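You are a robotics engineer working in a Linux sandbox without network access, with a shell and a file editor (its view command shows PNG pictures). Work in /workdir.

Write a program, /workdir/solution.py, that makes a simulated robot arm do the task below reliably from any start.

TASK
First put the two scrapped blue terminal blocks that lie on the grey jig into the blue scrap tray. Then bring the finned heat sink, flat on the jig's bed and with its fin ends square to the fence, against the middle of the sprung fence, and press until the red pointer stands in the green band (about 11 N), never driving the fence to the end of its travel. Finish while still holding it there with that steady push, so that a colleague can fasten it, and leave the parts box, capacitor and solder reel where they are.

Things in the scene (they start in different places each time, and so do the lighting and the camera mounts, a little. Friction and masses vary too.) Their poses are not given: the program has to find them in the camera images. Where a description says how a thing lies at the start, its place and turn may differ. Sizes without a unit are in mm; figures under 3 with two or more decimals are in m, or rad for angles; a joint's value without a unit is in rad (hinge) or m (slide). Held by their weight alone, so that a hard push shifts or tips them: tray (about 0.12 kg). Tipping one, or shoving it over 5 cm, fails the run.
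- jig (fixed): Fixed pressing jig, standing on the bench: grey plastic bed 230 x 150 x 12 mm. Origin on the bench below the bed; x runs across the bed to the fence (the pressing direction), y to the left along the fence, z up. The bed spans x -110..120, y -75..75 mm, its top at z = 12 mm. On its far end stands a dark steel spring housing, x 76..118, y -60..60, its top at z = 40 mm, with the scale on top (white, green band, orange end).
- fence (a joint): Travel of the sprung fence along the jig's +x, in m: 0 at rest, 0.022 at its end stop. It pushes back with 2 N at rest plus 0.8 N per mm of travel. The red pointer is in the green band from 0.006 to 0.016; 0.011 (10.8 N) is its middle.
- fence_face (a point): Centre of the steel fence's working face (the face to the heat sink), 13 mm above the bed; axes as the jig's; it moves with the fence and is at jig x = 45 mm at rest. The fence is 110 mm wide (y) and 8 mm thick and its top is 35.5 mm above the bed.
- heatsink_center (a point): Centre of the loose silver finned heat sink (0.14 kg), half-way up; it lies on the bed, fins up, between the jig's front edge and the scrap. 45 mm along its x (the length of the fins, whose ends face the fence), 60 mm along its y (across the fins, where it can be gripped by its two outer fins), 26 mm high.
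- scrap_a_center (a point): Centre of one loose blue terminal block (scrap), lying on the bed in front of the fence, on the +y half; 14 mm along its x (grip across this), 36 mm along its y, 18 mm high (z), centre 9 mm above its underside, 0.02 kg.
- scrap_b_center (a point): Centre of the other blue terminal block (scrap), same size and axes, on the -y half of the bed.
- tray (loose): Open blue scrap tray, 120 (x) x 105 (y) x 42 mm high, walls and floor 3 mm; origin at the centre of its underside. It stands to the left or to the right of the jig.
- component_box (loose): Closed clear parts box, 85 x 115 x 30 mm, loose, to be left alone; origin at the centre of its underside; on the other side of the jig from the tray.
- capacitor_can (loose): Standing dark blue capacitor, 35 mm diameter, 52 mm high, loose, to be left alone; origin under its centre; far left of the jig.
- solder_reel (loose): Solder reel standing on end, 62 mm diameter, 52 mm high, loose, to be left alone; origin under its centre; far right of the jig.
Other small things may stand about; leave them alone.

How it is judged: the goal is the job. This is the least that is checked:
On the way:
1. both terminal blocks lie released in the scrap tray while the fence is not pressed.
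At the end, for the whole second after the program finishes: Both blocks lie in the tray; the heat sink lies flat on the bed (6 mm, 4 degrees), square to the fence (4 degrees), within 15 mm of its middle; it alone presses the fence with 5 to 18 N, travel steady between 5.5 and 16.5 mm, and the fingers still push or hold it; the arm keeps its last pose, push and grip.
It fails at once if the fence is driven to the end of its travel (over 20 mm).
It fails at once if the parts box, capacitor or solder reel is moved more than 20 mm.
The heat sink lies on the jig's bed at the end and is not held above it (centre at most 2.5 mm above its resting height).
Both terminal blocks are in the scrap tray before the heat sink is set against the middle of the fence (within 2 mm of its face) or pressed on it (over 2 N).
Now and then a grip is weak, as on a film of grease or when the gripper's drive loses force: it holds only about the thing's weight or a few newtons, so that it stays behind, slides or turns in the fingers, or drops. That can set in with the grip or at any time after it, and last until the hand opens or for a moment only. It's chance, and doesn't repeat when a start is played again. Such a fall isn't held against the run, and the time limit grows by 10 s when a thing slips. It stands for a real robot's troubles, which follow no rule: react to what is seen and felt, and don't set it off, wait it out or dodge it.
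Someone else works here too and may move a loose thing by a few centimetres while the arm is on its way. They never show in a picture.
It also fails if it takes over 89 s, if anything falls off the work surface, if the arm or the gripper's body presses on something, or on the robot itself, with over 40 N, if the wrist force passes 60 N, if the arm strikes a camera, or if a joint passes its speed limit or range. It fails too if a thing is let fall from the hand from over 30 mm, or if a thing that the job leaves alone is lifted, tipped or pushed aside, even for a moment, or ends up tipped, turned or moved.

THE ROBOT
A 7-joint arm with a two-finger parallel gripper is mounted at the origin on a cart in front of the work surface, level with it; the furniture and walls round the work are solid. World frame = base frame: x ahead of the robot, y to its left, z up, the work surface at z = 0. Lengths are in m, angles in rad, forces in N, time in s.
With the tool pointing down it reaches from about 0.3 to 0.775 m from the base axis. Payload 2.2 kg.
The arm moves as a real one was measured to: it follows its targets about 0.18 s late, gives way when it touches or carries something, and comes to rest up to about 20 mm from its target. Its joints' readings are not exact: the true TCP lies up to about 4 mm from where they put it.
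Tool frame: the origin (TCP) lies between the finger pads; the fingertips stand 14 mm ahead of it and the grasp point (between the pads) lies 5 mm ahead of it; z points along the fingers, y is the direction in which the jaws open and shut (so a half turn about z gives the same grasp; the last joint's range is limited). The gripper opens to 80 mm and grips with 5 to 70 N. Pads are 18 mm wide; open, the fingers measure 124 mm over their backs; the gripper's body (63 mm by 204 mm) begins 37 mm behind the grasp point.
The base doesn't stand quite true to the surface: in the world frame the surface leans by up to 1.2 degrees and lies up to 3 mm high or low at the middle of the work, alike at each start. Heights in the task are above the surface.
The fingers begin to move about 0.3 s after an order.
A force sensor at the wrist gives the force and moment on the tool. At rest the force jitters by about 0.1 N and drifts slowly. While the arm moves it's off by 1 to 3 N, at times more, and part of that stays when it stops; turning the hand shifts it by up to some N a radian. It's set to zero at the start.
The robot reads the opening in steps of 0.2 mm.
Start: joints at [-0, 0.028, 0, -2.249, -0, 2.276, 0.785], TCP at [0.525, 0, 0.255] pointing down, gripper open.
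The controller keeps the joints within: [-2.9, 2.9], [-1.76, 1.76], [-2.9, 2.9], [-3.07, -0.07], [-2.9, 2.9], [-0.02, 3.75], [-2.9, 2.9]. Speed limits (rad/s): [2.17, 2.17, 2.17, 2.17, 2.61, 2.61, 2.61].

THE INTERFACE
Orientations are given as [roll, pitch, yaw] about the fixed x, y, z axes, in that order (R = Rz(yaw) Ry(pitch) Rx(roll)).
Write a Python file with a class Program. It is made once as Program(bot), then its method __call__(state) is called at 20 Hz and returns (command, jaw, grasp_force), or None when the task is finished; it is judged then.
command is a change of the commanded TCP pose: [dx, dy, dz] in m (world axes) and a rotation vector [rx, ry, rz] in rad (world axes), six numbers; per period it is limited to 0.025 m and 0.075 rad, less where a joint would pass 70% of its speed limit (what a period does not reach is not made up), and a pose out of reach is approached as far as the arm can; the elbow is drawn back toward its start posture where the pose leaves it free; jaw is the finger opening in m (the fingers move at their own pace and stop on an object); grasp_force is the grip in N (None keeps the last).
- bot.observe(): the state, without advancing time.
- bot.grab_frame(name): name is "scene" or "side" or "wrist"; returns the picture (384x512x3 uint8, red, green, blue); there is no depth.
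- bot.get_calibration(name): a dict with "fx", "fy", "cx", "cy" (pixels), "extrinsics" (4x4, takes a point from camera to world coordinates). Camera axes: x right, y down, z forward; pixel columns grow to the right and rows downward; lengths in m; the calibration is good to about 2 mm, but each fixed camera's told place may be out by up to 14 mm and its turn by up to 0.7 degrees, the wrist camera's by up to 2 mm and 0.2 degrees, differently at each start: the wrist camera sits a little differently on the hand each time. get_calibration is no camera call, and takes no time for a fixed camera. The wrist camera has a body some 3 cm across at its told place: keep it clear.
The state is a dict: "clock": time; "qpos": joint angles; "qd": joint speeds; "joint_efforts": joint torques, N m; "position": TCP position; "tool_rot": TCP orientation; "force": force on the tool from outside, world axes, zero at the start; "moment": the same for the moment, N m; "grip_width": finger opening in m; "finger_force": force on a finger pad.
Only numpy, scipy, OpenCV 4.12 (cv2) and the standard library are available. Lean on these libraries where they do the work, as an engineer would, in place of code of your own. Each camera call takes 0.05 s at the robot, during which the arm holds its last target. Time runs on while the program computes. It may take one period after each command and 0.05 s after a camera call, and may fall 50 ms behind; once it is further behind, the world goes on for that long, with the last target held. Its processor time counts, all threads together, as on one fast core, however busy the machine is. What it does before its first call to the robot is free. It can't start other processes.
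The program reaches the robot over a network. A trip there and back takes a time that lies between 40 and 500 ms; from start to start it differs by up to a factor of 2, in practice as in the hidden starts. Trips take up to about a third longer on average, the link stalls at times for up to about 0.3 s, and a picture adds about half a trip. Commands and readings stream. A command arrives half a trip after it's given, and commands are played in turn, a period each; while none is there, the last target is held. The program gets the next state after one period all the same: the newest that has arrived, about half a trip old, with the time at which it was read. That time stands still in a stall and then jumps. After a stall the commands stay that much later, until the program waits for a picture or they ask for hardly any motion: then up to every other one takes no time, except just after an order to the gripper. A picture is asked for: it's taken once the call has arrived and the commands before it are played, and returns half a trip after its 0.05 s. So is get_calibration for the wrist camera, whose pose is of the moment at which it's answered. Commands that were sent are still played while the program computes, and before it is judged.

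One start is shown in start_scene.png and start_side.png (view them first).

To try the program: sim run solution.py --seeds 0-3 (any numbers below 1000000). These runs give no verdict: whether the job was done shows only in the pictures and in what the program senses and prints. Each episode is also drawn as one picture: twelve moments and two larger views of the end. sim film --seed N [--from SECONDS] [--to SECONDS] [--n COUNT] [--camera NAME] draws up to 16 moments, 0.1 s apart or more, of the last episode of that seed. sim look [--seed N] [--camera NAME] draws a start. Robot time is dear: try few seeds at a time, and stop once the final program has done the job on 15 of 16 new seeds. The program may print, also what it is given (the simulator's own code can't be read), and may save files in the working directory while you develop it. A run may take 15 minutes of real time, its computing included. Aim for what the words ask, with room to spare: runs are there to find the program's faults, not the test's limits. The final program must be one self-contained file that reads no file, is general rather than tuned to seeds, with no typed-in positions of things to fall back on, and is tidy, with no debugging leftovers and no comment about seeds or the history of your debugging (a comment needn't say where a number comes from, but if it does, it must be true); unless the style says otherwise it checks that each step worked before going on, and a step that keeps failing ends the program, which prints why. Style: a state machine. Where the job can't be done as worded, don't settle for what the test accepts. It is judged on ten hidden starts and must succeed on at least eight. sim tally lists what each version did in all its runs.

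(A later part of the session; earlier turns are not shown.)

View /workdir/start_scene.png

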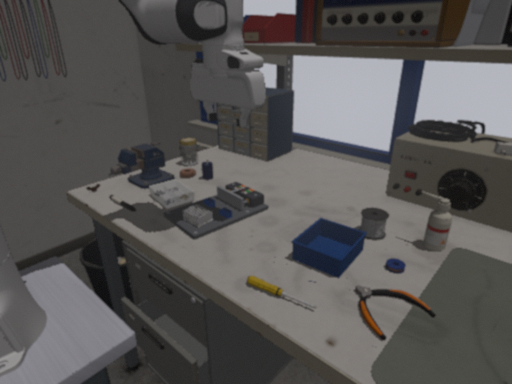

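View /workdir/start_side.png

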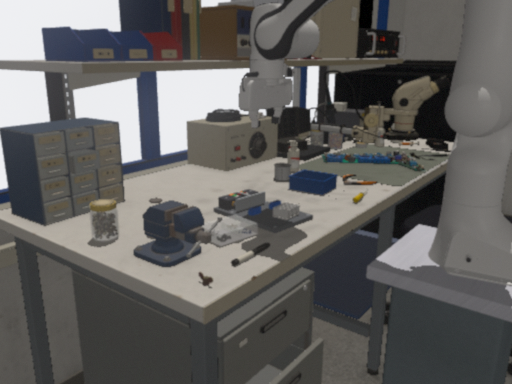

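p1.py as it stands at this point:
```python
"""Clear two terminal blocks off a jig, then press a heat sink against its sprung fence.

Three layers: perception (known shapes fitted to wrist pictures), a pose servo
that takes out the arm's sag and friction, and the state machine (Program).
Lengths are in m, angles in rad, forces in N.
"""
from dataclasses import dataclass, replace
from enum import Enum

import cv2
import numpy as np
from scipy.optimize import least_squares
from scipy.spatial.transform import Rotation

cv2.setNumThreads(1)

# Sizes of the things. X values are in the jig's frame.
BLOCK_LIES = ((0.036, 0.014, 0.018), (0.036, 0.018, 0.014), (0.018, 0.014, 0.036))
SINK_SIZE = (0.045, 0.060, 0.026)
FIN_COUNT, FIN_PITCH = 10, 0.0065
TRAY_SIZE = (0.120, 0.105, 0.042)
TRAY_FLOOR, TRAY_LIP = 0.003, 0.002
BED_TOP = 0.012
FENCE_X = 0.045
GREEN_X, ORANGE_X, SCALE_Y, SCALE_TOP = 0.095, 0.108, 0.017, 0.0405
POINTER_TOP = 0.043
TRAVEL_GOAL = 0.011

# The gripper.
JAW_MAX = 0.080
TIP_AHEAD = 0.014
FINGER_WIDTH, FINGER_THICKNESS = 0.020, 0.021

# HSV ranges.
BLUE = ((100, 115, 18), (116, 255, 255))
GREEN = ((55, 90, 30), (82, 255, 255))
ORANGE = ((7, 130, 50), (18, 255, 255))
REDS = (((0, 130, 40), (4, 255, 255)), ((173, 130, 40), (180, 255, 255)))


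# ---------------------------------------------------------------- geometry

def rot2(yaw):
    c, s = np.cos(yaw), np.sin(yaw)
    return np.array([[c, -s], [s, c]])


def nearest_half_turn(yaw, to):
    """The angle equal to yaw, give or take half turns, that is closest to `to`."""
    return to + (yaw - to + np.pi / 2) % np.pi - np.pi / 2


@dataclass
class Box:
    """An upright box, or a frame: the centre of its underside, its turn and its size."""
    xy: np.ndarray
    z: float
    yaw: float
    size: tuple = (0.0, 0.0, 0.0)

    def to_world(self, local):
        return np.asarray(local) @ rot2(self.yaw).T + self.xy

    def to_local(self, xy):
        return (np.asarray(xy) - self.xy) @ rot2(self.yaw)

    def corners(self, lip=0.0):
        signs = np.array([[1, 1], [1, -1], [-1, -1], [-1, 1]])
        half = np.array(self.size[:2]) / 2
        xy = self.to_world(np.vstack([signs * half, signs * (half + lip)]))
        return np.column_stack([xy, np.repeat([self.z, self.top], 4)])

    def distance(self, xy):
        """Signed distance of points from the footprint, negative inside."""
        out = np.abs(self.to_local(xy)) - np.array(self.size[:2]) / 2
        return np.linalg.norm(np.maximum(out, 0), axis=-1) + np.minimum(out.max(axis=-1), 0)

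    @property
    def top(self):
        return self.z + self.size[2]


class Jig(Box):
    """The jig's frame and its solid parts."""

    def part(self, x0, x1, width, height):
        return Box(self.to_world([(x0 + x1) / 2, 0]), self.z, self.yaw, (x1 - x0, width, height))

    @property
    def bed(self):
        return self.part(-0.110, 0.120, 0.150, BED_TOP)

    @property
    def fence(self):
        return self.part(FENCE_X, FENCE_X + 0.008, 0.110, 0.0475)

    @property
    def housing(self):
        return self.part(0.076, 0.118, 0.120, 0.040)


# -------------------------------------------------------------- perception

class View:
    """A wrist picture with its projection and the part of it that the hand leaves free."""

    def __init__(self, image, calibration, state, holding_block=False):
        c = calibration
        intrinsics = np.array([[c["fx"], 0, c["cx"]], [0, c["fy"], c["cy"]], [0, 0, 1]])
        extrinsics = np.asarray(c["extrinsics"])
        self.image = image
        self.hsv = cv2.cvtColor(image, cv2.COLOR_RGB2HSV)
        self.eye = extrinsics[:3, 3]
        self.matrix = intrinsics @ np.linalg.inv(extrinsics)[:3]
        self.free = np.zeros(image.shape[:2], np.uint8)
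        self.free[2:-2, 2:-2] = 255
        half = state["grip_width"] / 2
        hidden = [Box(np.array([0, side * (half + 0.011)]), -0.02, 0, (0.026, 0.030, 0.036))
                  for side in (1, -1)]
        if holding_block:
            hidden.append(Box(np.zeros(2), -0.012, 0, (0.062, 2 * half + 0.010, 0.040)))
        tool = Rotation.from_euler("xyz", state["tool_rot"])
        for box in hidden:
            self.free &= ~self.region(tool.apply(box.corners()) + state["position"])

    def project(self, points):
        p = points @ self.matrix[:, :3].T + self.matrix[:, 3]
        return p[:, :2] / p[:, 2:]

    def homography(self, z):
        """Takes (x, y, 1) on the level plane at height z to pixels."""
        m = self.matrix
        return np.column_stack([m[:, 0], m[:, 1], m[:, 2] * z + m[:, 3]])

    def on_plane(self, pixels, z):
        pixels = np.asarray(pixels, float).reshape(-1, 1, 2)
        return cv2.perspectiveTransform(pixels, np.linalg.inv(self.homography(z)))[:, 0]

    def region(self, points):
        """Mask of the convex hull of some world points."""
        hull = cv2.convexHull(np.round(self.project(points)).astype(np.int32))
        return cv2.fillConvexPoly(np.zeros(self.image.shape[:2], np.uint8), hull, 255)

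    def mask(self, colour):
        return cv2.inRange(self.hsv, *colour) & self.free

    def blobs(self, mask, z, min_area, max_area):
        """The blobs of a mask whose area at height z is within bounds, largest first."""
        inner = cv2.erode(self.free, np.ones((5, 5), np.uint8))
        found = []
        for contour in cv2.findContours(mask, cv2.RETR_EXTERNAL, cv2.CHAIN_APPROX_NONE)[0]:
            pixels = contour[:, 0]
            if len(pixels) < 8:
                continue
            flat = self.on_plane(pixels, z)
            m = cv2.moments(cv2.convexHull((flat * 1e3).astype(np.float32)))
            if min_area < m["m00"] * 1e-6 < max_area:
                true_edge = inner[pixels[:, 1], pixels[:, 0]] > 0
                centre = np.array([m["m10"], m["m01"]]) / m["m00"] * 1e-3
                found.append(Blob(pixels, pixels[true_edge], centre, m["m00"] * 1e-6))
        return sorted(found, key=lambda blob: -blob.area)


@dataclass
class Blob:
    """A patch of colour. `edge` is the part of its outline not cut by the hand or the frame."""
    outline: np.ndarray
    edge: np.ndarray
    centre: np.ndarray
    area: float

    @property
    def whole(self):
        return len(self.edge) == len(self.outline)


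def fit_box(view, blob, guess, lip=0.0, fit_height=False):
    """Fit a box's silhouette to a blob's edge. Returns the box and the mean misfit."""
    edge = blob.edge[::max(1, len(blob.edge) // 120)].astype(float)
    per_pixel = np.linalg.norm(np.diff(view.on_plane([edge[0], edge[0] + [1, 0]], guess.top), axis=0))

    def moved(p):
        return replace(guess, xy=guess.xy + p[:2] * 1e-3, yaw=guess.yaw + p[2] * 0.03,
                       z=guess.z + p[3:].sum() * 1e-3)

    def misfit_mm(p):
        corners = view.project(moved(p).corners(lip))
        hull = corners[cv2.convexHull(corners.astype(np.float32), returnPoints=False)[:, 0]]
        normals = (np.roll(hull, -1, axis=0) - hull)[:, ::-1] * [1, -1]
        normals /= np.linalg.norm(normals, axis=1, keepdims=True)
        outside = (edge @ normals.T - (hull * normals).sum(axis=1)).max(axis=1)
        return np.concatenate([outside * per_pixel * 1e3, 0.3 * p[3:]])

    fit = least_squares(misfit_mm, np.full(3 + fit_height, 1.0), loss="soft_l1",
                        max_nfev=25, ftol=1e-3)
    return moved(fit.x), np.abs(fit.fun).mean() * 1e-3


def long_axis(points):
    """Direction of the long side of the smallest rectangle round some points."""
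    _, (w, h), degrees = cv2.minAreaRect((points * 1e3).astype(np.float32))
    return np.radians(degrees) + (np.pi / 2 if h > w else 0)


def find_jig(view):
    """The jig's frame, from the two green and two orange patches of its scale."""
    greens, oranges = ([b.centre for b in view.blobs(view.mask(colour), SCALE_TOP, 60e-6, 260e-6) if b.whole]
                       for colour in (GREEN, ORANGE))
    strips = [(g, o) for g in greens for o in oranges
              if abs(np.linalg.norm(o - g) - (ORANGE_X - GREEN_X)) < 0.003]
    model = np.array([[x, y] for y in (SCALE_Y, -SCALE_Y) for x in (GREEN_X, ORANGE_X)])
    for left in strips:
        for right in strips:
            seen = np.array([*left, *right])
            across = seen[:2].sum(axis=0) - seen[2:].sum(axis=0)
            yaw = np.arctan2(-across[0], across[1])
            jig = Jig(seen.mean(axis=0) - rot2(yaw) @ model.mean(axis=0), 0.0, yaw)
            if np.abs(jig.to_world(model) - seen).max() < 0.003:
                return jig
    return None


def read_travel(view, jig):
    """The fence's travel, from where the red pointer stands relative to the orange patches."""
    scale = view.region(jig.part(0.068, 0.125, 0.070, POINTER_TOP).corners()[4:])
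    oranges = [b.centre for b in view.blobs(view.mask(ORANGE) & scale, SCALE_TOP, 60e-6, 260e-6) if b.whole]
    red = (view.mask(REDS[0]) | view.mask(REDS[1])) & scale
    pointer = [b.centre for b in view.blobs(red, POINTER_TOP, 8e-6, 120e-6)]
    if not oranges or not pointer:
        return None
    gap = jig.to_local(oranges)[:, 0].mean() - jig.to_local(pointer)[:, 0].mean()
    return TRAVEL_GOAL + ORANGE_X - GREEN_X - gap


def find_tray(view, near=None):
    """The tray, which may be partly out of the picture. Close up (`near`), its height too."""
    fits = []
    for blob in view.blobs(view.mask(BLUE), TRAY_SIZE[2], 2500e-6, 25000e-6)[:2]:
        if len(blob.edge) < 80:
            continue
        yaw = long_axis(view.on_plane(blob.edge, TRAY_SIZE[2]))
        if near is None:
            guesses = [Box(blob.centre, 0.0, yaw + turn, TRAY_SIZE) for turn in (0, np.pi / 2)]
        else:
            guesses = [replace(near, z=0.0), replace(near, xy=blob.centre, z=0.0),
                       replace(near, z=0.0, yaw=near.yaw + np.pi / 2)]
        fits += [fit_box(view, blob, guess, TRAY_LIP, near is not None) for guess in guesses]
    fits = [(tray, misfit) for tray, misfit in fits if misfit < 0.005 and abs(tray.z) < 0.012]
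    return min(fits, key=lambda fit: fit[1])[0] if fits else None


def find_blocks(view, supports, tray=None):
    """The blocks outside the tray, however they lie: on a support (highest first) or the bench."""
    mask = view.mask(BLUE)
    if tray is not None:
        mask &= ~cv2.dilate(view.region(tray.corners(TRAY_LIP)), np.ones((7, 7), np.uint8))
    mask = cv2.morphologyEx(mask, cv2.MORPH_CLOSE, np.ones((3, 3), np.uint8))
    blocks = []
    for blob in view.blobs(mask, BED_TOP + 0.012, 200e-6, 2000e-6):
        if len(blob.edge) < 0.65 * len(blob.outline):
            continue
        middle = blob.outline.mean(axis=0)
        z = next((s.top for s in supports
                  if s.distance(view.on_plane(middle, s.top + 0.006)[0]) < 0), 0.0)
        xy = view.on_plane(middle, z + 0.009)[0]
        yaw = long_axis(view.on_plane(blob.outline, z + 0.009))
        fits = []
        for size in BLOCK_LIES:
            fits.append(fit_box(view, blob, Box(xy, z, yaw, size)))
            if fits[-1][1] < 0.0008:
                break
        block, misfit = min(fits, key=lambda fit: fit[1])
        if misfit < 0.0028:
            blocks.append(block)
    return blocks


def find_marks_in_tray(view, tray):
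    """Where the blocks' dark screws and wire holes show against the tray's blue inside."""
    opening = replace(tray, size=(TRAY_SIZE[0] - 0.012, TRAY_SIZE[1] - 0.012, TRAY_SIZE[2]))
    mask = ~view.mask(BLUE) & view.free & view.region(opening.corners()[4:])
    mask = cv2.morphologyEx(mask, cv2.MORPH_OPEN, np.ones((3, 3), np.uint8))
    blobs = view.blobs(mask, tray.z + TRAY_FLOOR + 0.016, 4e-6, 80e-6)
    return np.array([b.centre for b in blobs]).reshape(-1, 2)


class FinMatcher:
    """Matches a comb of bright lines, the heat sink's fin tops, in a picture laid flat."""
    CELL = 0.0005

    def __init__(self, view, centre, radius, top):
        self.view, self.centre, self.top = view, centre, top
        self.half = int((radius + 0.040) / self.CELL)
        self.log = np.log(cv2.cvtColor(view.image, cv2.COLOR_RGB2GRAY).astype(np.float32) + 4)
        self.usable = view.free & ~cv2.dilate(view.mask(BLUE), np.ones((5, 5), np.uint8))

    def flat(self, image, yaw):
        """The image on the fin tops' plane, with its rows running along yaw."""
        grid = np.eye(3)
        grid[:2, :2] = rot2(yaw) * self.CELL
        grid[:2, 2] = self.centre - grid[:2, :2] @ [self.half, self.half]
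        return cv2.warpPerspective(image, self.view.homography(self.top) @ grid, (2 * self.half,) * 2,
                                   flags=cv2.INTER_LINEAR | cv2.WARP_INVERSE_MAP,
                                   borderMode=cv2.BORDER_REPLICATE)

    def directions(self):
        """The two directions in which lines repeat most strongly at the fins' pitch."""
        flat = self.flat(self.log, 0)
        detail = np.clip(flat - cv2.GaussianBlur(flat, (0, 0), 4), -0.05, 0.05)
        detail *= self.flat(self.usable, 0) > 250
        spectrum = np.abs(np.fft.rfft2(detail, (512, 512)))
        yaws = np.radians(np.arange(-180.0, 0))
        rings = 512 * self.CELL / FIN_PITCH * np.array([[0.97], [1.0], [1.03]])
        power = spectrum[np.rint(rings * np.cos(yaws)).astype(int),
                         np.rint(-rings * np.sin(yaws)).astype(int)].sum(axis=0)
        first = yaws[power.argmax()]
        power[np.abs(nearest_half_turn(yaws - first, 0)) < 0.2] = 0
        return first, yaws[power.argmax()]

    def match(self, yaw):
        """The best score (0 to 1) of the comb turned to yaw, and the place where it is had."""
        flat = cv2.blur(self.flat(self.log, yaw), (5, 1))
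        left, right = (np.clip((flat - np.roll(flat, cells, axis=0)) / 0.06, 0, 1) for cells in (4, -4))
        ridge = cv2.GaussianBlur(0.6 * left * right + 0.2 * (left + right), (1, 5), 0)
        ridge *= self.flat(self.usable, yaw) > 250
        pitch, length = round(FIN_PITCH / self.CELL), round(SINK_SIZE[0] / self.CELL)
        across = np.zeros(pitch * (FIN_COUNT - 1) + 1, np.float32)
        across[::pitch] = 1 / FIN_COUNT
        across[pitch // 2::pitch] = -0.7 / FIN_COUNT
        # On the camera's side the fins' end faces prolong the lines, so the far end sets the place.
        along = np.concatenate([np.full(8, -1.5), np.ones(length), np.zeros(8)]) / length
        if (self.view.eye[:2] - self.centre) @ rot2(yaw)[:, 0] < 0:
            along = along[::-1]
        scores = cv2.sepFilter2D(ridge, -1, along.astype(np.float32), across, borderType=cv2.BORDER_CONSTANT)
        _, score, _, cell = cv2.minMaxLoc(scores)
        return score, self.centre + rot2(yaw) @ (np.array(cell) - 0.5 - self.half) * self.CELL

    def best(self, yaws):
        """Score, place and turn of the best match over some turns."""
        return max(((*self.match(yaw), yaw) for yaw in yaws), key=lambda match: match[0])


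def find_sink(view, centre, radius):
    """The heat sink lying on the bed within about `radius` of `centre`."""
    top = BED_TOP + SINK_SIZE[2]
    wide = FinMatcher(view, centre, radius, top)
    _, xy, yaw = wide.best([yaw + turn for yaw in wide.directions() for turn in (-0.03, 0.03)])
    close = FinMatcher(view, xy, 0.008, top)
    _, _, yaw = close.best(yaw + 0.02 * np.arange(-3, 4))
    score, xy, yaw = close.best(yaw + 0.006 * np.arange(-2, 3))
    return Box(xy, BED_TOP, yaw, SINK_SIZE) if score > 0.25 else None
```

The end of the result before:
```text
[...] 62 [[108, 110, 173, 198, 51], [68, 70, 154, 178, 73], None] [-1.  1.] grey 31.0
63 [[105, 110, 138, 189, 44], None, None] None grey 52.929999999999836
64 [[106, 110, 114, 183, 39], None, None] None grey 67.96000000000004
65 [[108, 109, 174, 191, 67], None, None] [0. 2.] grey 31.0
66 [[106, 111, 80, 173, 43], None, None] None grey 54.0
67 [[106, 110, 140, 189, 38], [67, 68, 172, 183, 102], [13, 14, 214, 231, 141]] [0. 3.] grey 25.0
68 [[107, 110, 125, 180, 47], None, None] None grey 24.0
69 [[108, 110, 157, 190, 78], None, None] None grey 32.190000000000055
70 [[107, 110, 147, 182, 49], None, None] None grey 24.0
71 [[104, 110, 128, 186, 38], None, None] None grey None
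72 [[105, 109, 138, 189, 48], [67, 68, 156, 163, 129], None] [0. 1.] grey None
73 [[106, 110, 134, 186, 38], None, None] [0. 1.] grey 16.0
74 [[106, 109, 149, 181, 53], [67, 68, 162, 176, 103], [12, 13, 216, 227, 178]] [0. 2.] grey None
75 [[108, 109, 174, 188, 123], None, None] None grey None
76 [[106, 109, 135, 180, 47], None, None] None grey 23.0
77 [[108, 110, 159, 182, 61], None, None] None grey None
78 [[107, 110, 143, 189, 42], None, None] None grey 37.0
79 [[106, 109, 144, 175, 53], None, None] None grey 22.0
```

```bash
cd /workdir; python3 - <<'E'
s=open('p1.py').read()
a=s.index('# HSV ranges.');b=s.index('# ---------------------------------------------------------------- geometry')
s=s[:a]+'''# How the job is done. Heights are those of the TCP unless they say otherwise.
SURVEY_HEIGHT, TRAY_VIEW_HEIGHT, TRAVEL_HEIGHT = 0.27, 0.13, 0.09
BLOCK_TIP_GAP, SINK_TIP_GAP = 0.006, 0.006      # fingertips above what the thing lies on
RELEASE_GAP = 0.007                             # block above the tray's floor when let go
SINK_LIFT, SINK_STAND_OFF = 0.012, 0.012
BLOCK_GRIP, SINK_GRIP = 25.0, 50.0
BUMP_FORCE, SEAT_FORCE, PUSH_LIMIT = 6.0, 3.5, 19.0
MAX_SETBACKS = 5

# Colours, each a union of HSV ranges. Glare makes bright blue pale.
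BLUE = (((100, 100, 18), (116, 255, 255)), ((103, 66, 105), (116, 255, 255)))
GREEN = (((52, 75, 30), (82, 255, 255)),)
ORANGE = (((8, 110, 50), (24, 255, 255)),)
RED = (((0, 110, 40), (5, 255, 255)), ((173, 110, 40), (180, 255, 255)))


'''+s[b:]
s=s.replace("return cv2.inRange(self.hsv, *colour) & self.free","return np.bitwise_or.reduce([cv2.inRange(self.hsv, *limits) for limits in colour]) & self.free")
a=s.index('def read_travel');b=s.index('def find_tray')
s=s[:a]+'''def find_on_scale(view, jig, colour, z, min_area):
    """Centres, in the jig's frame, of the whole patches of a colour on the scale."""
    scale = view.region(jig.part(0.068, 0.125, 0.080, POINTER_TOP).corners()[4:])
    blobs = view.blobs(view.mask(colour) & scale, z, min_area, 260e-6)
    return np.array([jig.to_local(b.centre) for b in blobs if b.whole])


def find_pointer(view, jig):
    """The middle of the red pointer, whose two halves stick out of the fence's arm."""
    halves = find_on_scale(view, jig, RED, POINTER_TOP, 10e-6)
    return halves.mean(axis=0) if len(halves) == 2 else None


def read_travel(view, jig):
    """The fence's travel, from where the pointer stands relative to the green band."""
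    pointer = find_pointer(view, jig)
    greens = find_on_scale(view, jig, GREEN, SCALE_TOP, 90e-6)
    if pointer is None or not len(greens):
        return None
    return TRAVEL_GOAL + pointer[0] - greens[:, 0].mean()


'''+s[b:]
s=s.replace("score > 0.25","score > 0.4").replace("fits[-1][1] < 0.0008","fits[-1][1] < 0.001")
s=s.replace("TRAY_FLOOR, TRAY_LIP = 0.003, 0.002","TRAY_FLOOR, TRAY_LIP = 0.003, 0.0025")
s=s.replace("from dataclasses","from collections import Counter, deque\nfrom dataclasses").replace("import Enum","import Enum, auto")
open('p1.py','w').write(s)
E
cat > p2.py <<'E'


# ---------------------------------------------------------- grasp planning

@dataclass
class Grasp:
    xy: np.ndarray
    z: float
    yaw: float
    opening: float
    width: float


def plan_block_grasp(block, obstacles):
    """The grasp that leaves the open fingers most room, both to the block and to its neighbours."""
    grid = np.array([[u, v] for u in np.linspace(-0.5, 0.5, 5) for v in np.linspace(0, 1, 5)])
    finger = grid * [FINGER_WIDTH, FINGER_THICKNESS]
    tips = max(block.z + BLOCK_TIP_GAP * block.size[2] / BLOCK_LIES[0][2], block.top - 0.018)
    obstacles = [o for o in obstacles if o.top > tips - 0.003]
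    options = []
    for turn, (length, width), handicap in ((0, block.size[:2], 0), (np.pi / 2, block.size[1::-1], 0.008)):
        for slide in np.linspace(-1, 1, 5) * length / 6:
            for gap in (0.005, 0.0065, 0.008, 0.010):
                for shift in (-0.002, 0, 0.002):
                    hand = Box(block.to_world(rot2(turn) @ [slide, shift]), 0, block.yaw + turn)
                    left = finger + [0, width / 2 + gap]
                    points = hand.to_world(np.vstack([left, -left]))
                    room = min([gap - abs(shift) - 0.002] + [o.distance(points).min() for o in obstacles])
                    merit = room - handicap - 0.2 * abs(slide) - 0.2 * abs(shift)
                    options.append((merit, Grasp(hand.xy, tips + TIP_AHEAD, hand.yaw, width + 2 * gap, width)))
    return max(options, key=lambda option: option[0])[1]


# ------------------------------------------------------------------ motion

PERIOD = 0.05
UP = np.array([0.0, 0.0, 1.0])
# Modified Denavit-Hartenberg table: a, d and the twist in quarter turns.
LINKS = ((0, 0.333, 0), (0, 0, -1), (0, 0.316, 1), (0.0825, 0, 1), (-0.0825, 0.384, -1), (0, 0, 1), (0.088, 0, 1))
# The lead that each joint's target is given against dry friction.
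FRICTION_LEAD = np.array([0.002, 0.0065, 0.002, 0.0065, 0.003, 0.004, 0.02])


def jacobian(joints, tcp):
    origin, frame, origins, axes = np.zeros(3), np.eye(3), [], []
    for (a, d, twist), angle in zip(LINKS, joints):
        c, s, straight = np.cos(angle), np.sin(angle), 1 - abs(twist)
        origin = origin + a * frame[:, 0]
        frame = frame @ [[c, -s, 0], [s * straight, c * straight, -twist], [s * twist, c * twist, straight]]
        origin = origin + d * frame[:, 2]
        origins.append(origin)
        axes.append(frame[:, 2])
    return np.hstack([np.cross(axes, tcp - np.array(origins)), axes]).T


def pointing_down(yaw):
    return Rotation.from_euler("xyz", [np.pi, 0, yaw])


class Arm:
    """Makes the downward-pointing tool follow a goal (x, y, z, yaw).

    The target sent is the goal, plus a lead against joint friction, plus the
    integral of the remaining error. The moves are generators of commands.
    """
    GAIN = 2.0
    LAG_STAGE = 0.33

    def __init__(self, state):
        self.state = state
        self.stale = 0
        self.sent_position = np.array(state["position"])
        self.sent_rotation = Rotation.from_euler("xyz", state["tool_rot"])
        self.goal = np.append(state["position"], state["tool_rot"][2])
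        self.last_goal = self.goal.copy()
        self.lagged = np.tile(self.goal, (3, 1))
        self.trim = np.zeros(6)
        self.lead = np.zeros(7)
        self.forces = deque([np.array(state["force"])], maxlen=4)
        self.jaw, self.grip = JAW_MAX, BLOCK_GRIP
        self.bear_down = None       # if set, this upward force reading is held instead of the height

    def sense(self, state):
        self.stale = self.stale + 1 if state["clock"] <= self.state["clock"] else 0
        self.state = state
        self.forces.append(np.array(state["force"]))

    @property
    def position(self):
        return np.array(self.state["position"])

    @property
    def force(self):
        return np.mean(self.forces, axis=0)

    @property
    def width(self):
        return self.state["grip_width"]

    def error_to(self, pose):
        turn = pointing_down(pose[3]) * Rotation.from_euler("xyz", self.state["tool_rot"]).inv()
        return np.concatenate([pose[:3] - self.position, turn.as_rotvec()])

    def command(self):
        """One period of the servo."""
        source = self.goal
        for stage in self.lagged:
            stage += self.LAG_STAGE * (source - stage)
            source = stage
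        if not self.stale:
            # Errors count little along an axis that is on the move, where they are mostly lag.
            behind = np.abs(self.goal - self.lagged[-1])
            level, turning = np.hypot(*behind[:2]) / 0.008, behind[3] / 0.05
            weight = 1 / (1 + np.array([level, level, behind[2] / 0.005, level / 4, level / 4, turning]) ** 2)
            bound = np.array([0.008, 0.008, 0.008, 0.03, 0.03, 0.04])
            error = np.clip(self.error_to(self.lagged[-1]), -bound, bound) * weight
            if self.bear_down is not None:
                error[2] = np.clip(0.0004 * (self.force[2] - self.bear_down), -0.002, 0.002)
            self.trim = np.clip(self.trim + self.GAIN * PERIOD * error, -4 * bound, 4 * bound)

        jac = jacobian(self.state["qpos"], self.position)
        step = self.goal - self.last_goal
        self.last_goal = self.goal.copy()
        joint_step = np.linalg.pinv(jac) @ np.insert(step, 3, [0, 0])
        self.lead = np.clip(self.lead + 3 * joint_step, -FRICTION_LEAD, FRICTION_LEAD)
        offset = self.trim + jac @ self.lead

        shift = self.goal[:3] + offset[:3] - self.sent_position
        target = Rotation.from_rotvec(offset[3:]) * pointing_down(self.goal[3])
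        turn = (target * self.sent_rotation.inv()).as_rotvec()
        shift /= max(1, np.linalg.norm(shift) / 0.022)
        turn /= max(1, np.linalg.norm(turn) / 0.068)
        self.sent_position += shift
        self.sent_rotation = Rotation.from_rotvec(turn) * self.sent_rotation
        return np.concatenate([shift, turn]), self.jaw, self.grip

    def handy_yaw(self, yaw, xy):
        """Of the two yaws that give the same grasp at xy, the nearer that the last joint allows."""
        yaw = nearest_half_turn(yaw, self.goal[3])
        wrist = yaw - np.arctan2(xy[1], xy[0])
        return yaw + np.pi * (int(wrist < -1.9) - int(wrist > 2.4))

    def wait(self, seconds):
        for _ in range(round(seconds / PERIOD)):
            yield self.command()

    def halt(self):
        """Stay where the arm now is."""
        self.goal[:3] = self.position
        self.lagged[:] = self.goal

    def move(self, xy=None, z=None, yaw=None, speed=0.28, within=0.005, stop=None):
        """Glide to a pose and, unless `within` is None, come to rest that near to it.

        Returns False if stop() came true on the way; the arm is then halted.
        """
        start, end = self.goal.copy(), self.goal.copy()
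        for axes, value in ((slice(2), xy), (2, z), (3, yaw)):
            if value is not None:
                end[axes] = value
        length, turn = np.linalg.norm(end[:3] - start[:3]), abs(end[3] - start[3])
        seconds = max(1.5 * length / speed, np.sqrt(6 * length / 1.2), 1.5 * turn / 1.25, 0.2)
        steps = int(np.ceil(seconds / PERIOD))
        done = calm = 0
        while done < steps + (0 if within is None else 40) and calm < 2:
            if stop is not None and stop():
                self.halt()
                return False
            if stop is None or self.stale < 2:      # a guarded move waits for fresh readings
                done += 1
            u = min(done / steps, 1)
            self.goal = start + (end - start) * u * u * (3 - 2 * u)
            yield self.command()
            calm = calm + 1 if done > steps + 2 and self.rests(within) else 0
        return True

    def rests(self, within):
        error = self.error_to(self.goal)
        return (not self.stale and np.abs(self.state["qd"])[:6].max() < 0.025
                and np.linalg.norm(error[:3]) < within and np.linalg.norm(error[3:]) < 0.008 + 5 * within)

    def rise_to(self, z):
        if self.goal[2] < z - 0.001:
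            yield from self.move(z=z, within=None)
            yield from self.wait(0.1)

    def lower(self, z, speed=0.06, limit=BUMP_FORCE):
        """Go straight down. Returns False if something was met on the way."""
        free = self.force[2]
        return (yield from self.move(z=z, speed=speed, within=0.002,
                                     stop=lambda: self.forces[-1][2] - free > limit))

    def open_jaws(self, opening):
        self.jaw = opening
        for _ in range(30):
            if abs(self.width - opening) < 0.0015:
                return
            yield self.command()

    def close_jaws(self, grip):
        """Close until the fingers have moved and stopped again."""
        self.jaw, self.grip = 0.0, grip
        opening, widths = self.width, deque(maxlen=4)
        for _ in range(40):
            yield self.command()
            if not self.stale and self.width < opening - 0.001:
                widths.append(self.width)
            if len(widths) == widths.maxlen and np.ptp(widths) < 0.0003:
                return


# ----------------------------------------------------------- state machine

class State(Enum):
    FIND_JIG = auto()
    FIND_TRAY = auto()
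    FIND_BLOCKS = auto()
    AIM_AT_BLOCK = auto()
    GRASP_BLOCK = auto()
    CARRY_BLOCK = auto()
    RELEASE_BLOCK = auto()
    FIND_SINK = auto()
    AIM_AT_SINK = auto()
    GRASP_SINK = auto()
    PLACE_SINK = auto()
    PRESS = auto()
    HOLD = auto()
    LET_GO_OF_SINK = auto()
    DONE = auto()
    FAILED = auto()


class Program:
    """Each state is the method of its name: it yields commands and returns the next state."""

    def __init__(self, bot):
        self.bot = bot
        self.arm = self.view = None
        self.jig = self.tray = self.sink = self.grasp = None
        self.blocks = []                    # blocks outside the tray, the next to be taken first
        self.binned = 0
        self.tray_marks = np.zeros((0, 2))  # where blocks show in the tray, in its frame
        self.lost_at = None                 # where a block last left the hand unseen
        self.free_force = None              # force reading with the heat sink held clear
        self.seat_height = None
        self.setbacks = Counter()
        self.commands = self.run()

    def __call__(self, state):
        if self.arm is None:
            self.arm = Arm(state)
        self.arm.sense(state)
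        return next(self.commands, None)

    def run(self):
        state = State.FIND_JIG
        while state not in (State.DONE, State.FAILED):
            self.say(state.name)
            state = yield from getattr(self, state.name.lower())()
        self.say(state.name)

    # Helpers

    def say(self, text):
        print(f"{self.arm.state['clock']:5.1f} s  {text}")

    def setback(self, why, then):
        """Go on to state `then`, unless the same thing keeps going wrong."""
        self.setbacks[why] += 1
        if self.setbacks[why] >= MAX_SETBACKS:
            return self.give_up(f"{why}, {MAX_SETBACKS} times")
        self.say(why)
        return then

    def give_up(self, why):
        self.say(f"giving up: {why}")
        return State.FAILED

    def look(self, holding_block=False):
        image = self.bot.grab_frame("wrist")
        calibration = self.bot.get_calibration("wrist")
        self.arm.sense(self.bot.observe())
        self.view = View(image, calibration, self.arm.state, holding_block)
        return self.view

    def look_from(self, xy, z=SURVEY_HEIGHT, yaw=0.0):
        yield from self.arm.rise_to(TRAVEL_HEIGHT)
        self.arm.jaw = JAW_MAX
        reach = np.linalg.norm(xy)
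        yield from self.arm.move(xy * np.clip(reach, 0.35, 0.68) / reach, z, yaw, within=0.015)
        return self.look()

    def see_tray(self, view, close=False):
        """Update the tray's pose if the picture shows it."""
        tray = find_tray(view, self.tray if close else None)
        if tray is not None:
            tray.yaw = nearest_half_turn(tray.yaw, self.tray.yaw if self.tray else 0.0)
            self.tray = tray
        return tray is not None

    def see_sink(self, view):
        """Update the heat sink's pose if the picture shows it on the bed."""
        sink = find_sink(view, self.jig.to_world([-0.04, 0]), 0.08)
        self.sink = sink or self.sink
        return sink is not None

    def see_blocks(self, view):
        """The blocks in a picture that are on or by the jig, or near where one was lost."""
        supports = [s for s in (self.jig.housing, self.sink, self.jig.bed) if s is not None]
        return [b for b in find_blocks(view, supports, self.tray)
                if self.jig.bed.distance(b.xy) < 0.02
                or self.lost_at is not None and np.linalg.norm(b.xy - self.lost_at) < 0.13]

    def block_gone(self):
        return self.arm.width < 0.009

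    def block_dropped(self):
        self.lost_at = self.arm.position[:2]
        return self.setback("the block slipped out of the fingers", State.FIND_BLOCKS)

    def sink_gone(self):
        return abs(self.arm.width - SINK_SIZE[1]) > 0.003

    def push(self):
        """The force with which the hand pushes toward the fence."""
        return (self.free_force - self.arm.force)[:2] @ rot2(self.jig.yaw)[:, 0]

    def hand_at(self, travel):
        """Where the hand is when the heat sink, held at its middle, gives the fence this travel."""
        return self.jig.to_world([FENCE_X - SINK_SIZE[0] / 2 + travel, 0])

    def hand_travel(self):
        return self.jig.to_local(self.arm.position[:2])[0] - FENCE_X + SINK_SIZE[0] / 2

    # States: looking round

    def find_jig(self):
        """Look down from above the blocks, if any show from the start pose, then round about."""
        blobs = self.look().blobs(self.view.mask(BLUE), BED_TOP + 0.012, 400e-6, 1600e-6)
        blocks = [b.centre for b in blobs if b.whole]
        centre = np.mean(blocks, axis=0) if blocks else self.arm.position[:2]
        for offset in ((0.06, 0), (0.09, -0.10), (0.09, 0.10), (0.02, 0.2), (0.02, -0.2)):
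            self.jig = find_jig((yield from self.look_from(centre + offset)))
            if self.jig is not None:
                self.see_sink(self.view)
                self.blocks = self.see_blocks(self.view)
                return State.FIND_TRAY
        return self.give_up("the jig's scale is not to be seen")

    def find_tray(self):
        if self.see_tray(self.view):
            return State.FIND_BLOCKS
        for side in (0.14, -0.14, -0.28, 0.28):
            if self.see_tray((yield from self.look_from(self.jig.xy + [0.03, side]))):
                return State.FIND_BLOCKS
        return self.give_up("the tray is not to be seen")

    def find_blocks(self):
        """Account for both blocks: each is either in the tray or seen outside it."""
        if self.lost_at is not None or len(self.blocks) + self.binned != 2:
            lookouts = [self.jig.xy]
            if self.lost_at is not None:
                lookouts = [(self.lost_at + self.jig.xy) / 2, self.lost_at, self.tray.xy, self.jig.xy]
            self.blocks = []
            for xy in lookouts + [self.jig.xy - [0.08, 0]]:
                view = yield from self.look_from(xy + [0.02, 0], SURVEY_HEIGHT - 0.05)
                self.see_sink(view)
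                if self.see_tray(view):
                    self.count_binned(view)
                self.blocks += [b for b in self.see_blocks(view)
                                if all(np.linalg.norm(b.xy - known.xy) > 0.02 for known in self.blocks)]
                self.binned = min(self.binned, max(0, 2 - len(self.blocks)))
                if len(self.blocks) + self.binned >= 2:
                    break
            else:
                if self.lost_at is None or self.tray.distance(self.lost_at) > 0.01:
                    return self.give_up("a block is not to be seen")
                self.say("the block left the hand over the tray and is nowhere outside it")
                self.binned += 1
        self.blocks.sort(key=lambda b: np.linalg.norm(b.xy - self.tray.xy))
        return self.next_job()

    def count_binned(self, view):
        """Count the blocks that show in the tray. The marks of one lie within its length."""
        marks = find_marks_in_tray(view, self.tray)
        if len(marks) >= 2:
            self.tray_marks = self.tray.to_local(marks)
            spread = np.linalg.norm(marks[:, None] - marks, axis=2).max()
            self.binned = max(self.binned, 2 if spread > BLOCK_LIES[0][0] else 1)

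    def next_job(self):
        if self.blocks:
            return State.AIM_AT_BLOCK
        return State.FIND_SINK if self.binned >= 2 else State.FIND_BLOCKS

    # States: the blocks

    def plan_grasp(self):
        neighbours = [self.jig.bed, self.jig.fence, self.jig.housing, self.tray, self.sink, *self.blocks[1:]]
        self.grasp = plan_block_grasp(self.blocks[0], [n for n in neighbours if n is not None])
        self.grasp.yaw = self.arm.handy_yaw(self.grasp.yaw, self.grasp.xy)
        return self.grasp

    def aim_at_block(self):
        """Hover over the block until a fresh picture agrees with where the hand is."""
        arm = self.arm
        grasp = self.plan_grasp()
        for within in (0.008, 0.002, 0.002, 0.002, 0.002):
            arm.jaw = grasp.opening
            yield from arm.move(grasp.xy, max(TRAVEL_HEIGHT - 0.01, grasp.z + 0.045), grasp.yaw, within=within)
            seen = [b for b in self.see_blocks(self.look()) if np.linalg.norm(b.xy - grasp.xy) < 0.05]
            if not seen:
                break
            self.blocks[0] = min(seen, key=lambda b: np.linalg.norm(b.xy - grasp.xy))
            grasp = self.plan_grasp()
            if np.linalg.norm(grasp.xy - arm.position[:2]) < 0.004 and abs(grasp.yaw - arm.goal[3]) < 0.12:
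                return State.GRASP_BLOCK
        self.blocks = []
        return self.setback("the block is not where it was", State.FIND_BLOCKS)

    def grasp_block(self):
        arm, grasp = self.arm, self.grasp
        arm.jaw = grasp.opening
        yield from arm.move(grasp.xy, yaw=grasp.yaw, within=0.002)
        yield from arm.open_jaws(grasp.opening)
        if not (yield from arm.lower(grasp.z)):
            if arm.position[2] > grasp.z + 0.005:
                yield from arm.rise_to(TRAVEL_HEIGHT)
                return self.setback("the fingers met something on the way to the block", State.AIM_AT_BLOCK)
            yield from arm.move(z=arm.position[2] + 0.002)
        yield from arm.close_jaws(BLOCK_GRIP)
        if abs(arm.width - grasp.width) > 0.006 or self.block_gone():
            yield from arm.open_jaws(max(grasp.opening, arm.width + 0.006))
            yield from arm.rise_to(TRAVEL_HEIGHT)
            return self.setback("the fingers did not close on the block", State.AIM_AT_BLOCK)
        return State.CARRY_BLOCK

    def drop_spot(self):
        """The hand's place and yaw that put the held block in the emptier end of the tray."""
        yaw = self.arm.handy_yaw(self.tray.yaw, self.tray.xy)
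        far_end_taken = len(self.tray_marks) and self.tray_marks[:, 0].mean() > 0
        spot = self.tray.to_world([-0.025 if far_end_taken else 0.025, 0])
        overhang = (self.blocks[0].xy - self.grasp.xy) @ rot2(self.grasp.yaw)[:, 0]
        return spot - overhang * rot2(yaw)[:, 0], yaw

    def carry_block(self):
        """Bring the block over the tray, until a fresh picture agrees with where the hand is."""
        arm = self.arm
        if not (yield from arm.move(z=TRAVEL_HEIGHT, speed=0.12, within=None, stop=self.block_gone)):
            return self.block_dropped()
        height = TRAY_VIEW_HEIGHT
        for _ in range(6):
            xy, yaw = self.drop_spot()
            if not (yield from arm.move(xy, height, yaw, within=0.008, stop=self.block_gone)):
                return self.block_dropped()
            if not self.see_tray(self.look(holding_block=True), close=True):
                height = min(height + 0.05, SURVEY_HEIGHT)
            elif np.linalg.norm(self.drop_spot()[0] - xy) < 0.015 and abs(self.drop_spot()[1] - yaw) < 0.2:
                return State.RELEASE_BLOCK
        return self.give_up("the tray cannot be made out from above")

    def release_block(self):
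        arm = self.arm
        xy, yaw = self.drop_spot()
        z = self.tray.z + TRAY_FLOOR + RELEASE_GAP + self.grasp.z - self.blocks[0].z
        if not (yield from arm.move(xy, TRAVEL_HEIGHT, yaw, within=None, stop=self.block_gone)):
            return self.block_dropped()
        if not (yield from arm.lower(z, speed=0.07)) and arm.position[2] > z + 0.018:
            yield from arm.rise_to(TRAVEL_HEIGHT)
            return self.setback("the block met the tray's rim", State.CARRY_BLOCK)
        if self.block_gone():
            return self.block_dropped()
        yield from arm.open_jaws(arm.width + 0.014)
        yield from arm.move(z=TRAVEL_HEIGHT + 0.02, within=0.015)
        self.blocks.pop(0)
        self.see_tray(self.look(), close=True)
        marks = find_marks_in_tray(self.view, self.tray)
        if not (np.linalg.norm(marks - xy, axis=1) < 0.025).any():
            self.lost_at = xy
            return self.setback("the block does not show in the tray", State.FIND_BLOCKS)
        self.tray_marks = self.tray.to_local(marks)
        self.binned += 1
        return self.next_job()

    # States: the heat sink

    def find_sink(self):
        """Look over the whole jig: it must be clear of blocks and the heat sink must be on it."""
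        for x, z in ((0.045, 0.20), (0.0, 0.20), (-0.05, 0.16)):
            view = yield from self.look_from(self.jig.to_world([x, 0]), z, self.jig.yaw)
            self.jig = find_jig(view) or self.jig
            found = self.see_sink(view)
            self.blocks = [b for b in self.see_blocks(view) if self.jig.bed.distance(b.xy) < 0]
            if self.blocks:
                self.binned = 2 - len(self.blocks)
                return self.setback("a block is still on the jig", State.AIM_AT_BLOCK)
            if found:
                return State.AIM_AT_SINK
        return self.give_up("the heat sink is not to be seen on the bed")

    def aim_at_sink(self):
        """Hover over the heat sink until a fresh picture agrees with where the hand is."""
        arm = self.arm
        arm.jaw = JAW_MAX
        for _ in range(5):
            yield from arm.move(self.sink.xy, TRAVEL_HEIGHT, arm.handy_yaw(self.sink.yaw, self.sink.xy))
            sink = find_sink(self.look(), self.sink.xy, 0.045)
            if sink is None:
                break
            self.sink = sink
            if (np.linalg.norm(sink.xy - arm.position[:2]) < 0.006
                    and abs(nearest_half_turn(sink.yaw - arm.goal[3], 0)) < 0.1):
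                return State.GRASP_SINK
        return self.setback("the heat sink is not where it was", State.FIND_SINK)

    def grasp_sink(self):
        arm, sink = self.arm, self.sink
        z = sink.z + SINK_TIP_GAP + TIP_AHEAD
        yield from arm.move(sink.xy, sink.top + TIP_AHEAD + 0.015, nearest_half_turn(sink.yaw, arm.goal[3]),
                            within=0.003)
        if not (yield from arm.lower(z)):
            if arm.position[2] > z + 0.005:
                yield from arm.rise_to(TRAVEL_HEIGHT)
                return self.setback("the fingers met something on the way to the heat sink", State.AIM_AT_SINK)
            yield from arm.move(z=arm.position[2] + 0.004)
        yield from arm.close_jaws(SINK_GRIP)
        if self.sink_gone():
            return self.setback("the fingers did not close on the outer fins", State.LET_GO_OF_SINK)
        self.seat_height = arm.position[2]
        return State.PLACE_SINK

    def place_sink(self):
        """Carry the heat sink low to just short of the fence's middle, and set it on the bed."""
        arm = self.arm
        yield from arm.move(z=self.seat_height + SINK_LIFT, speed=0.04, within=None)
        yield from arm.wait(0.15)
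        if not (yield from arm.move(self.hand_at(-SINK_STAND_OFF), yaw=self.jig.yaw, speed=0.10,
                                    within=0.003, stop=self.sink_gone)):
            return self.setback("the heat sink slipped out of the fingers", State.LET_GO_OF_SINK)
        pointer = find_pointer(self.look(), self.jig)
        if pointer is not None:     # seen from close by, it gives the jig's place better
            self.jig.xy = self.jig.to_world(pointer - [GREEN_X - TRAVEL_GOAL, 0])
        yield from arm.move(self.hand_at(-SINK_STAND_OFF), self.seat_height + 0.007, within=0.002)
        self.free_force = arm.force
        unmet = yield from arm.lower(self.seat_height - 0.005, speed=0.015, limit=SEAT_FORCE)
        if unmet or abs(arm.position[2] - self.seat_height) > 0.004 or self.sink_gone():
            return self.setback("the heat sink shifted in the fingers", State.LET_GO_OF_SINK)
        self.seat_height = arm.position[2]
        arm.bear_down = self.free_force[2] + SEAT_FORCE
        return State.PRESS

    def press_upset(self):
        return (self.sink_gone() or self.push() > PUSH_LIMIT
                or abs(self.arm.position[2] - self.seat_height) > 0.003)

    def press(self):
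        """Slide the heat sink into the fence, then step until the pointer is in the band's middle."""
        arm = self.arm
        xy, speed = self.hand_at(TRAVEL_GOAL - 0.003), 0.016
        for _ in range(6):
            if not (yield from arm.move(xy, speed=speed, within=0.002, stop=self.press_upset)):
                return self.setback("the heat sink slipped or jammed while pressing", State.LET_GO_OF_SINK)
            travel = read_travel(self.look(), self.jig)
            if travel is None:
                return self.setback("the pointer cannot be read", State.LET_GO_OF_SINK)
            if self.hand_travel() - travel > 0.006:
                return self.setback("the heat sink slides back through the fingers", State.LET_GO_OF_SINK)
            if abs(travel - TRAVEL_GOAL) < 0.001:
                return State.HOLD
            xy, speed = self.hand_at(self.hand_travel() + TRAVEL_GOAL - travel), 0.008
        return self.setback("the pointer does not settle in the green band", State.LET_GO_OF_SINK)

    def hold(self):
        """Keep the target as it is, as it will be kept at the end, and see that the push lasts."""
        arm = self.arm
        readings = []
        for _ in range(2):
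            for _ in range(10):
                yield np.zeros(6), arm.jaw, arm.grip
            readings.append(read_travel(self.look(), self.jig))
        if (None in readings or np.ptp(readings) > 0.0004 or abs(readings[-1] - TRAVEL_GOAL) > 0.002
                or self.push() < 5 or self.press_upset()):
            return self.setback("the push is not steady", State.PRESS)
        self.say(f"holding: pointer at {readings[-1] * 1e3:.1f} mm, push {self.push():.1f} N")
        return State.DONE

    def let_go_of_sink(self):
        """Ease off the fence, let go of the heat sink low over the bed, and rise to grasp it anew."""
        arm = self.arm
        if arm.bear_down is not None:
            arm.bear_down = None
            yield from arm.move(self.hand_at(-SINK_STAND_OFF / 2), speed=0.03)
        elif self.seat_height is not None and arm.position[2] > self.seat_height + 0.004:
            yield from arm.lower(self.seat_height, speed=0.03)
        yield from arm.open_jaws(JAW_MAX)
        self.sink = replace(self.sink, xy=arm.position[:2], yaw=arm.goal[3])
        yield from arm.rise_to(TRAVEL_HEIGHT)
        return State.AIM_AT_SINK
E
cat > dbg.py <<'E'

import pickle,time as _t
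_P=Program
class Program(_P):
    def __init__(s,bot):
        super().__init__(bot);s.L=[];s.F=[];s.cur='';s.name='data/run_%d.pkl'%(_t.time()*1000%1e9)
    def say(s,t):
        super().say(t)
        if t.isupper(): s.cur=t
    def look(s,holding_block=False):
        v=super().look(holding_block);s.F.append((s.cur,v.image,v.matrix,v.eye,v.free,dict(s.arm.state),[None if b is None else dict(vars(b)) for b in (s.jig,s.tray,s.sink,s.grasp)]));return v
    def __call__(s,st):
        c=None
        try:
            c=super().__call__(st);s.L.append((s.cur,dict(st),s.arm.goal.copy(),s.arm.trim.copy(),s.arm.sent_position.copy()))
        finally:
            if c is None or st['clock']>86 and len(s.L)%20==0: pickle.dump((s.L,s.F),open(s.name,'wb'));print(s.name)
        return c
E
cat > mk.sh <<'E'
cat p1.py p2.py > solution.py; cat solution.py dbg.py > dev.py
E
sh mk.sh; OMP_NUM_THREADS=1 python3 tv.py | sed 's/array//g' | awk '{print}' | cut -c1-110 | grep -v '\] 2 None None'; sim run dev.py --seeds 0
```

```text
-8 0.15 sink 0.73 [0.3 3.7 0.9 0.6] 2 [([  8.9, -54.3,  74.9]), ([ 3.9, 54.4, 69. ]), ([-70.3, -12.8,  87.7])]
-7 0.13 sink 0.68 [0.7 5.2 1.  0.6] 2 [([  9.5, -54.3,  74.9]), ([ 3.8, 53.8, 69.4]), ([-69.6, -13.4,  87.9])]
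Box(xy=([0.5, 0.1]), z=np.float64(-0.004119181024547491), yaw=np.float64(3.0859394922954215), size=(0.12, 0.10
-6 0.13 sink 0.75 [0.1 0.1 0.4 0.7] 2 [([ 3.9, 53.8, 69.5]), ([  8.5, -55.2,  75.3]), ([-70.3, -12.9,  87.6])]
-5 0.12 sink 0.21 [] 0 [] -1.2 None
-3 0.12 sink 0.76 [0.2] 1 None None [62]
-2 0.12 sink 0.75 [0.5] 1 None None [56]
-1 0.12 sink 0.04 [0.7 5.1] 0 None None None
Box(xy=([0.5, 0.1]), z=np.float64(0.002559692085042249), yaw=np.float64(3.0966679092133766), size=(0.12, 0.105
0 0.13 sink 0.74 [0.3 3.7 0.9 0.7] 2 [([  9. , -54.2,  75.1]), ([ 3.9, 54.3, 69.1]), ([-70.3, -12.8,  87.7])] 
2 0.13 sink 0.82 [1.  1.5 3.  0.7] 2 [([-33.2, -56.5,  -9.9]), ([-0.3, 47.7, 75.1]), ([-75.1,  26.6,   5.7])] 
3 0.13 sink 0.92 [0.4 5.1 0.6] 1 None None [59]
6 0.14 sink 0.62 [0.4 0.8 0.9 1.  1.7 3.1] 2 [([ -5.7, -33.4, -79.6]), ([  5.7,  34.9, -75.9]), ([-66.2,   5.9
9 0.13 sink 0.73 [1.4 1.9 3.6 1.3 1.9 4.4] 2 [([-30.2, -44.8,  77.8]), ([-5.8, 42.7, 73. ]), ([-72.8,  29.9, -
21 0.13 sink 0.88 [0.9 1.1 1.8 3.4] 2 [([ 10.5, -51.9, -83.3]), ([ 10.9,  47.3, -84.1]), ([-58.7,   9.8,  81.2
24 0.12 sink 0.86 [0.9] 1 None None [47]
37 0.12 sink 0.82 [0.9 0.7] 2 [([ -1.1, -53.5,  75. ]), ([  3.8,  18.1, -77. ]), ([-71.9,  -2.7,  -5.6])] -0.2
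55 0.14 sink 0.69 [0.3 0.3 0.9 0.7] 2 [([  4.5, -46.1, -89. ]), ([ -1.1,  25.3, -78.8]), ([-68.8,  25.6,  -1.3
58 0.13 sink 0.90 [2.5 3.5 0.7 0.9] 2 [([  8.1, -27.2, -79. ]), ([ 2.9, 53.5, 78.8]), ([-60.1, -24.2,  10.8])]
74 0.14 sink 0.83 [0.8 3.4 0.8 1.1 1.8 2.8] 2 [([  5. , -33.1,  68.4]), ([ 11.5,  49.5, -71.1]), ([-59.8,  25.
seed 0: ran (62.79 s, 0.53 s of it while the program computed)
  peaks (forces smoothed over 0.04 s; joint_speed as a share of its limit): {'wrist_N': 14.51, 'joint_speed': 0.67}
  printed:
      0.0 s  FIND_JIG
      2.1 s  FIND_TRAY
      2.1 s  FIND_BLOCKS
      2.1 s  AIM_AT_BLOCK
      4.1 s  GRASP_BLOCK
      9.0 s  CARRY_BLOCK
     11.8 s  RELEASE_BLOCK
     16.1 s  AIM_AT_BLOCK
     20.2 s  GRASP_BLOCK
     25.8 s  CARRY_BLOCK
     29.1 s  RELEASE_BLOCK
     34.2 s  FIND_SINK
     36.3 s  AIM_AT_SINK
     42.0 s  GRASP_SINK
     47.6 s  PLACE_SINK
     56.0 s  PRESS
     60.0 s  HOLD
     61.4 s  holding: pointer at 11.9 mm, push 13.0 N
     61.4 s  DONE
    data/run_216236586.pkl
seed 0 drawn, picture: /workdir/pics/film_2_0.png
1 run
```

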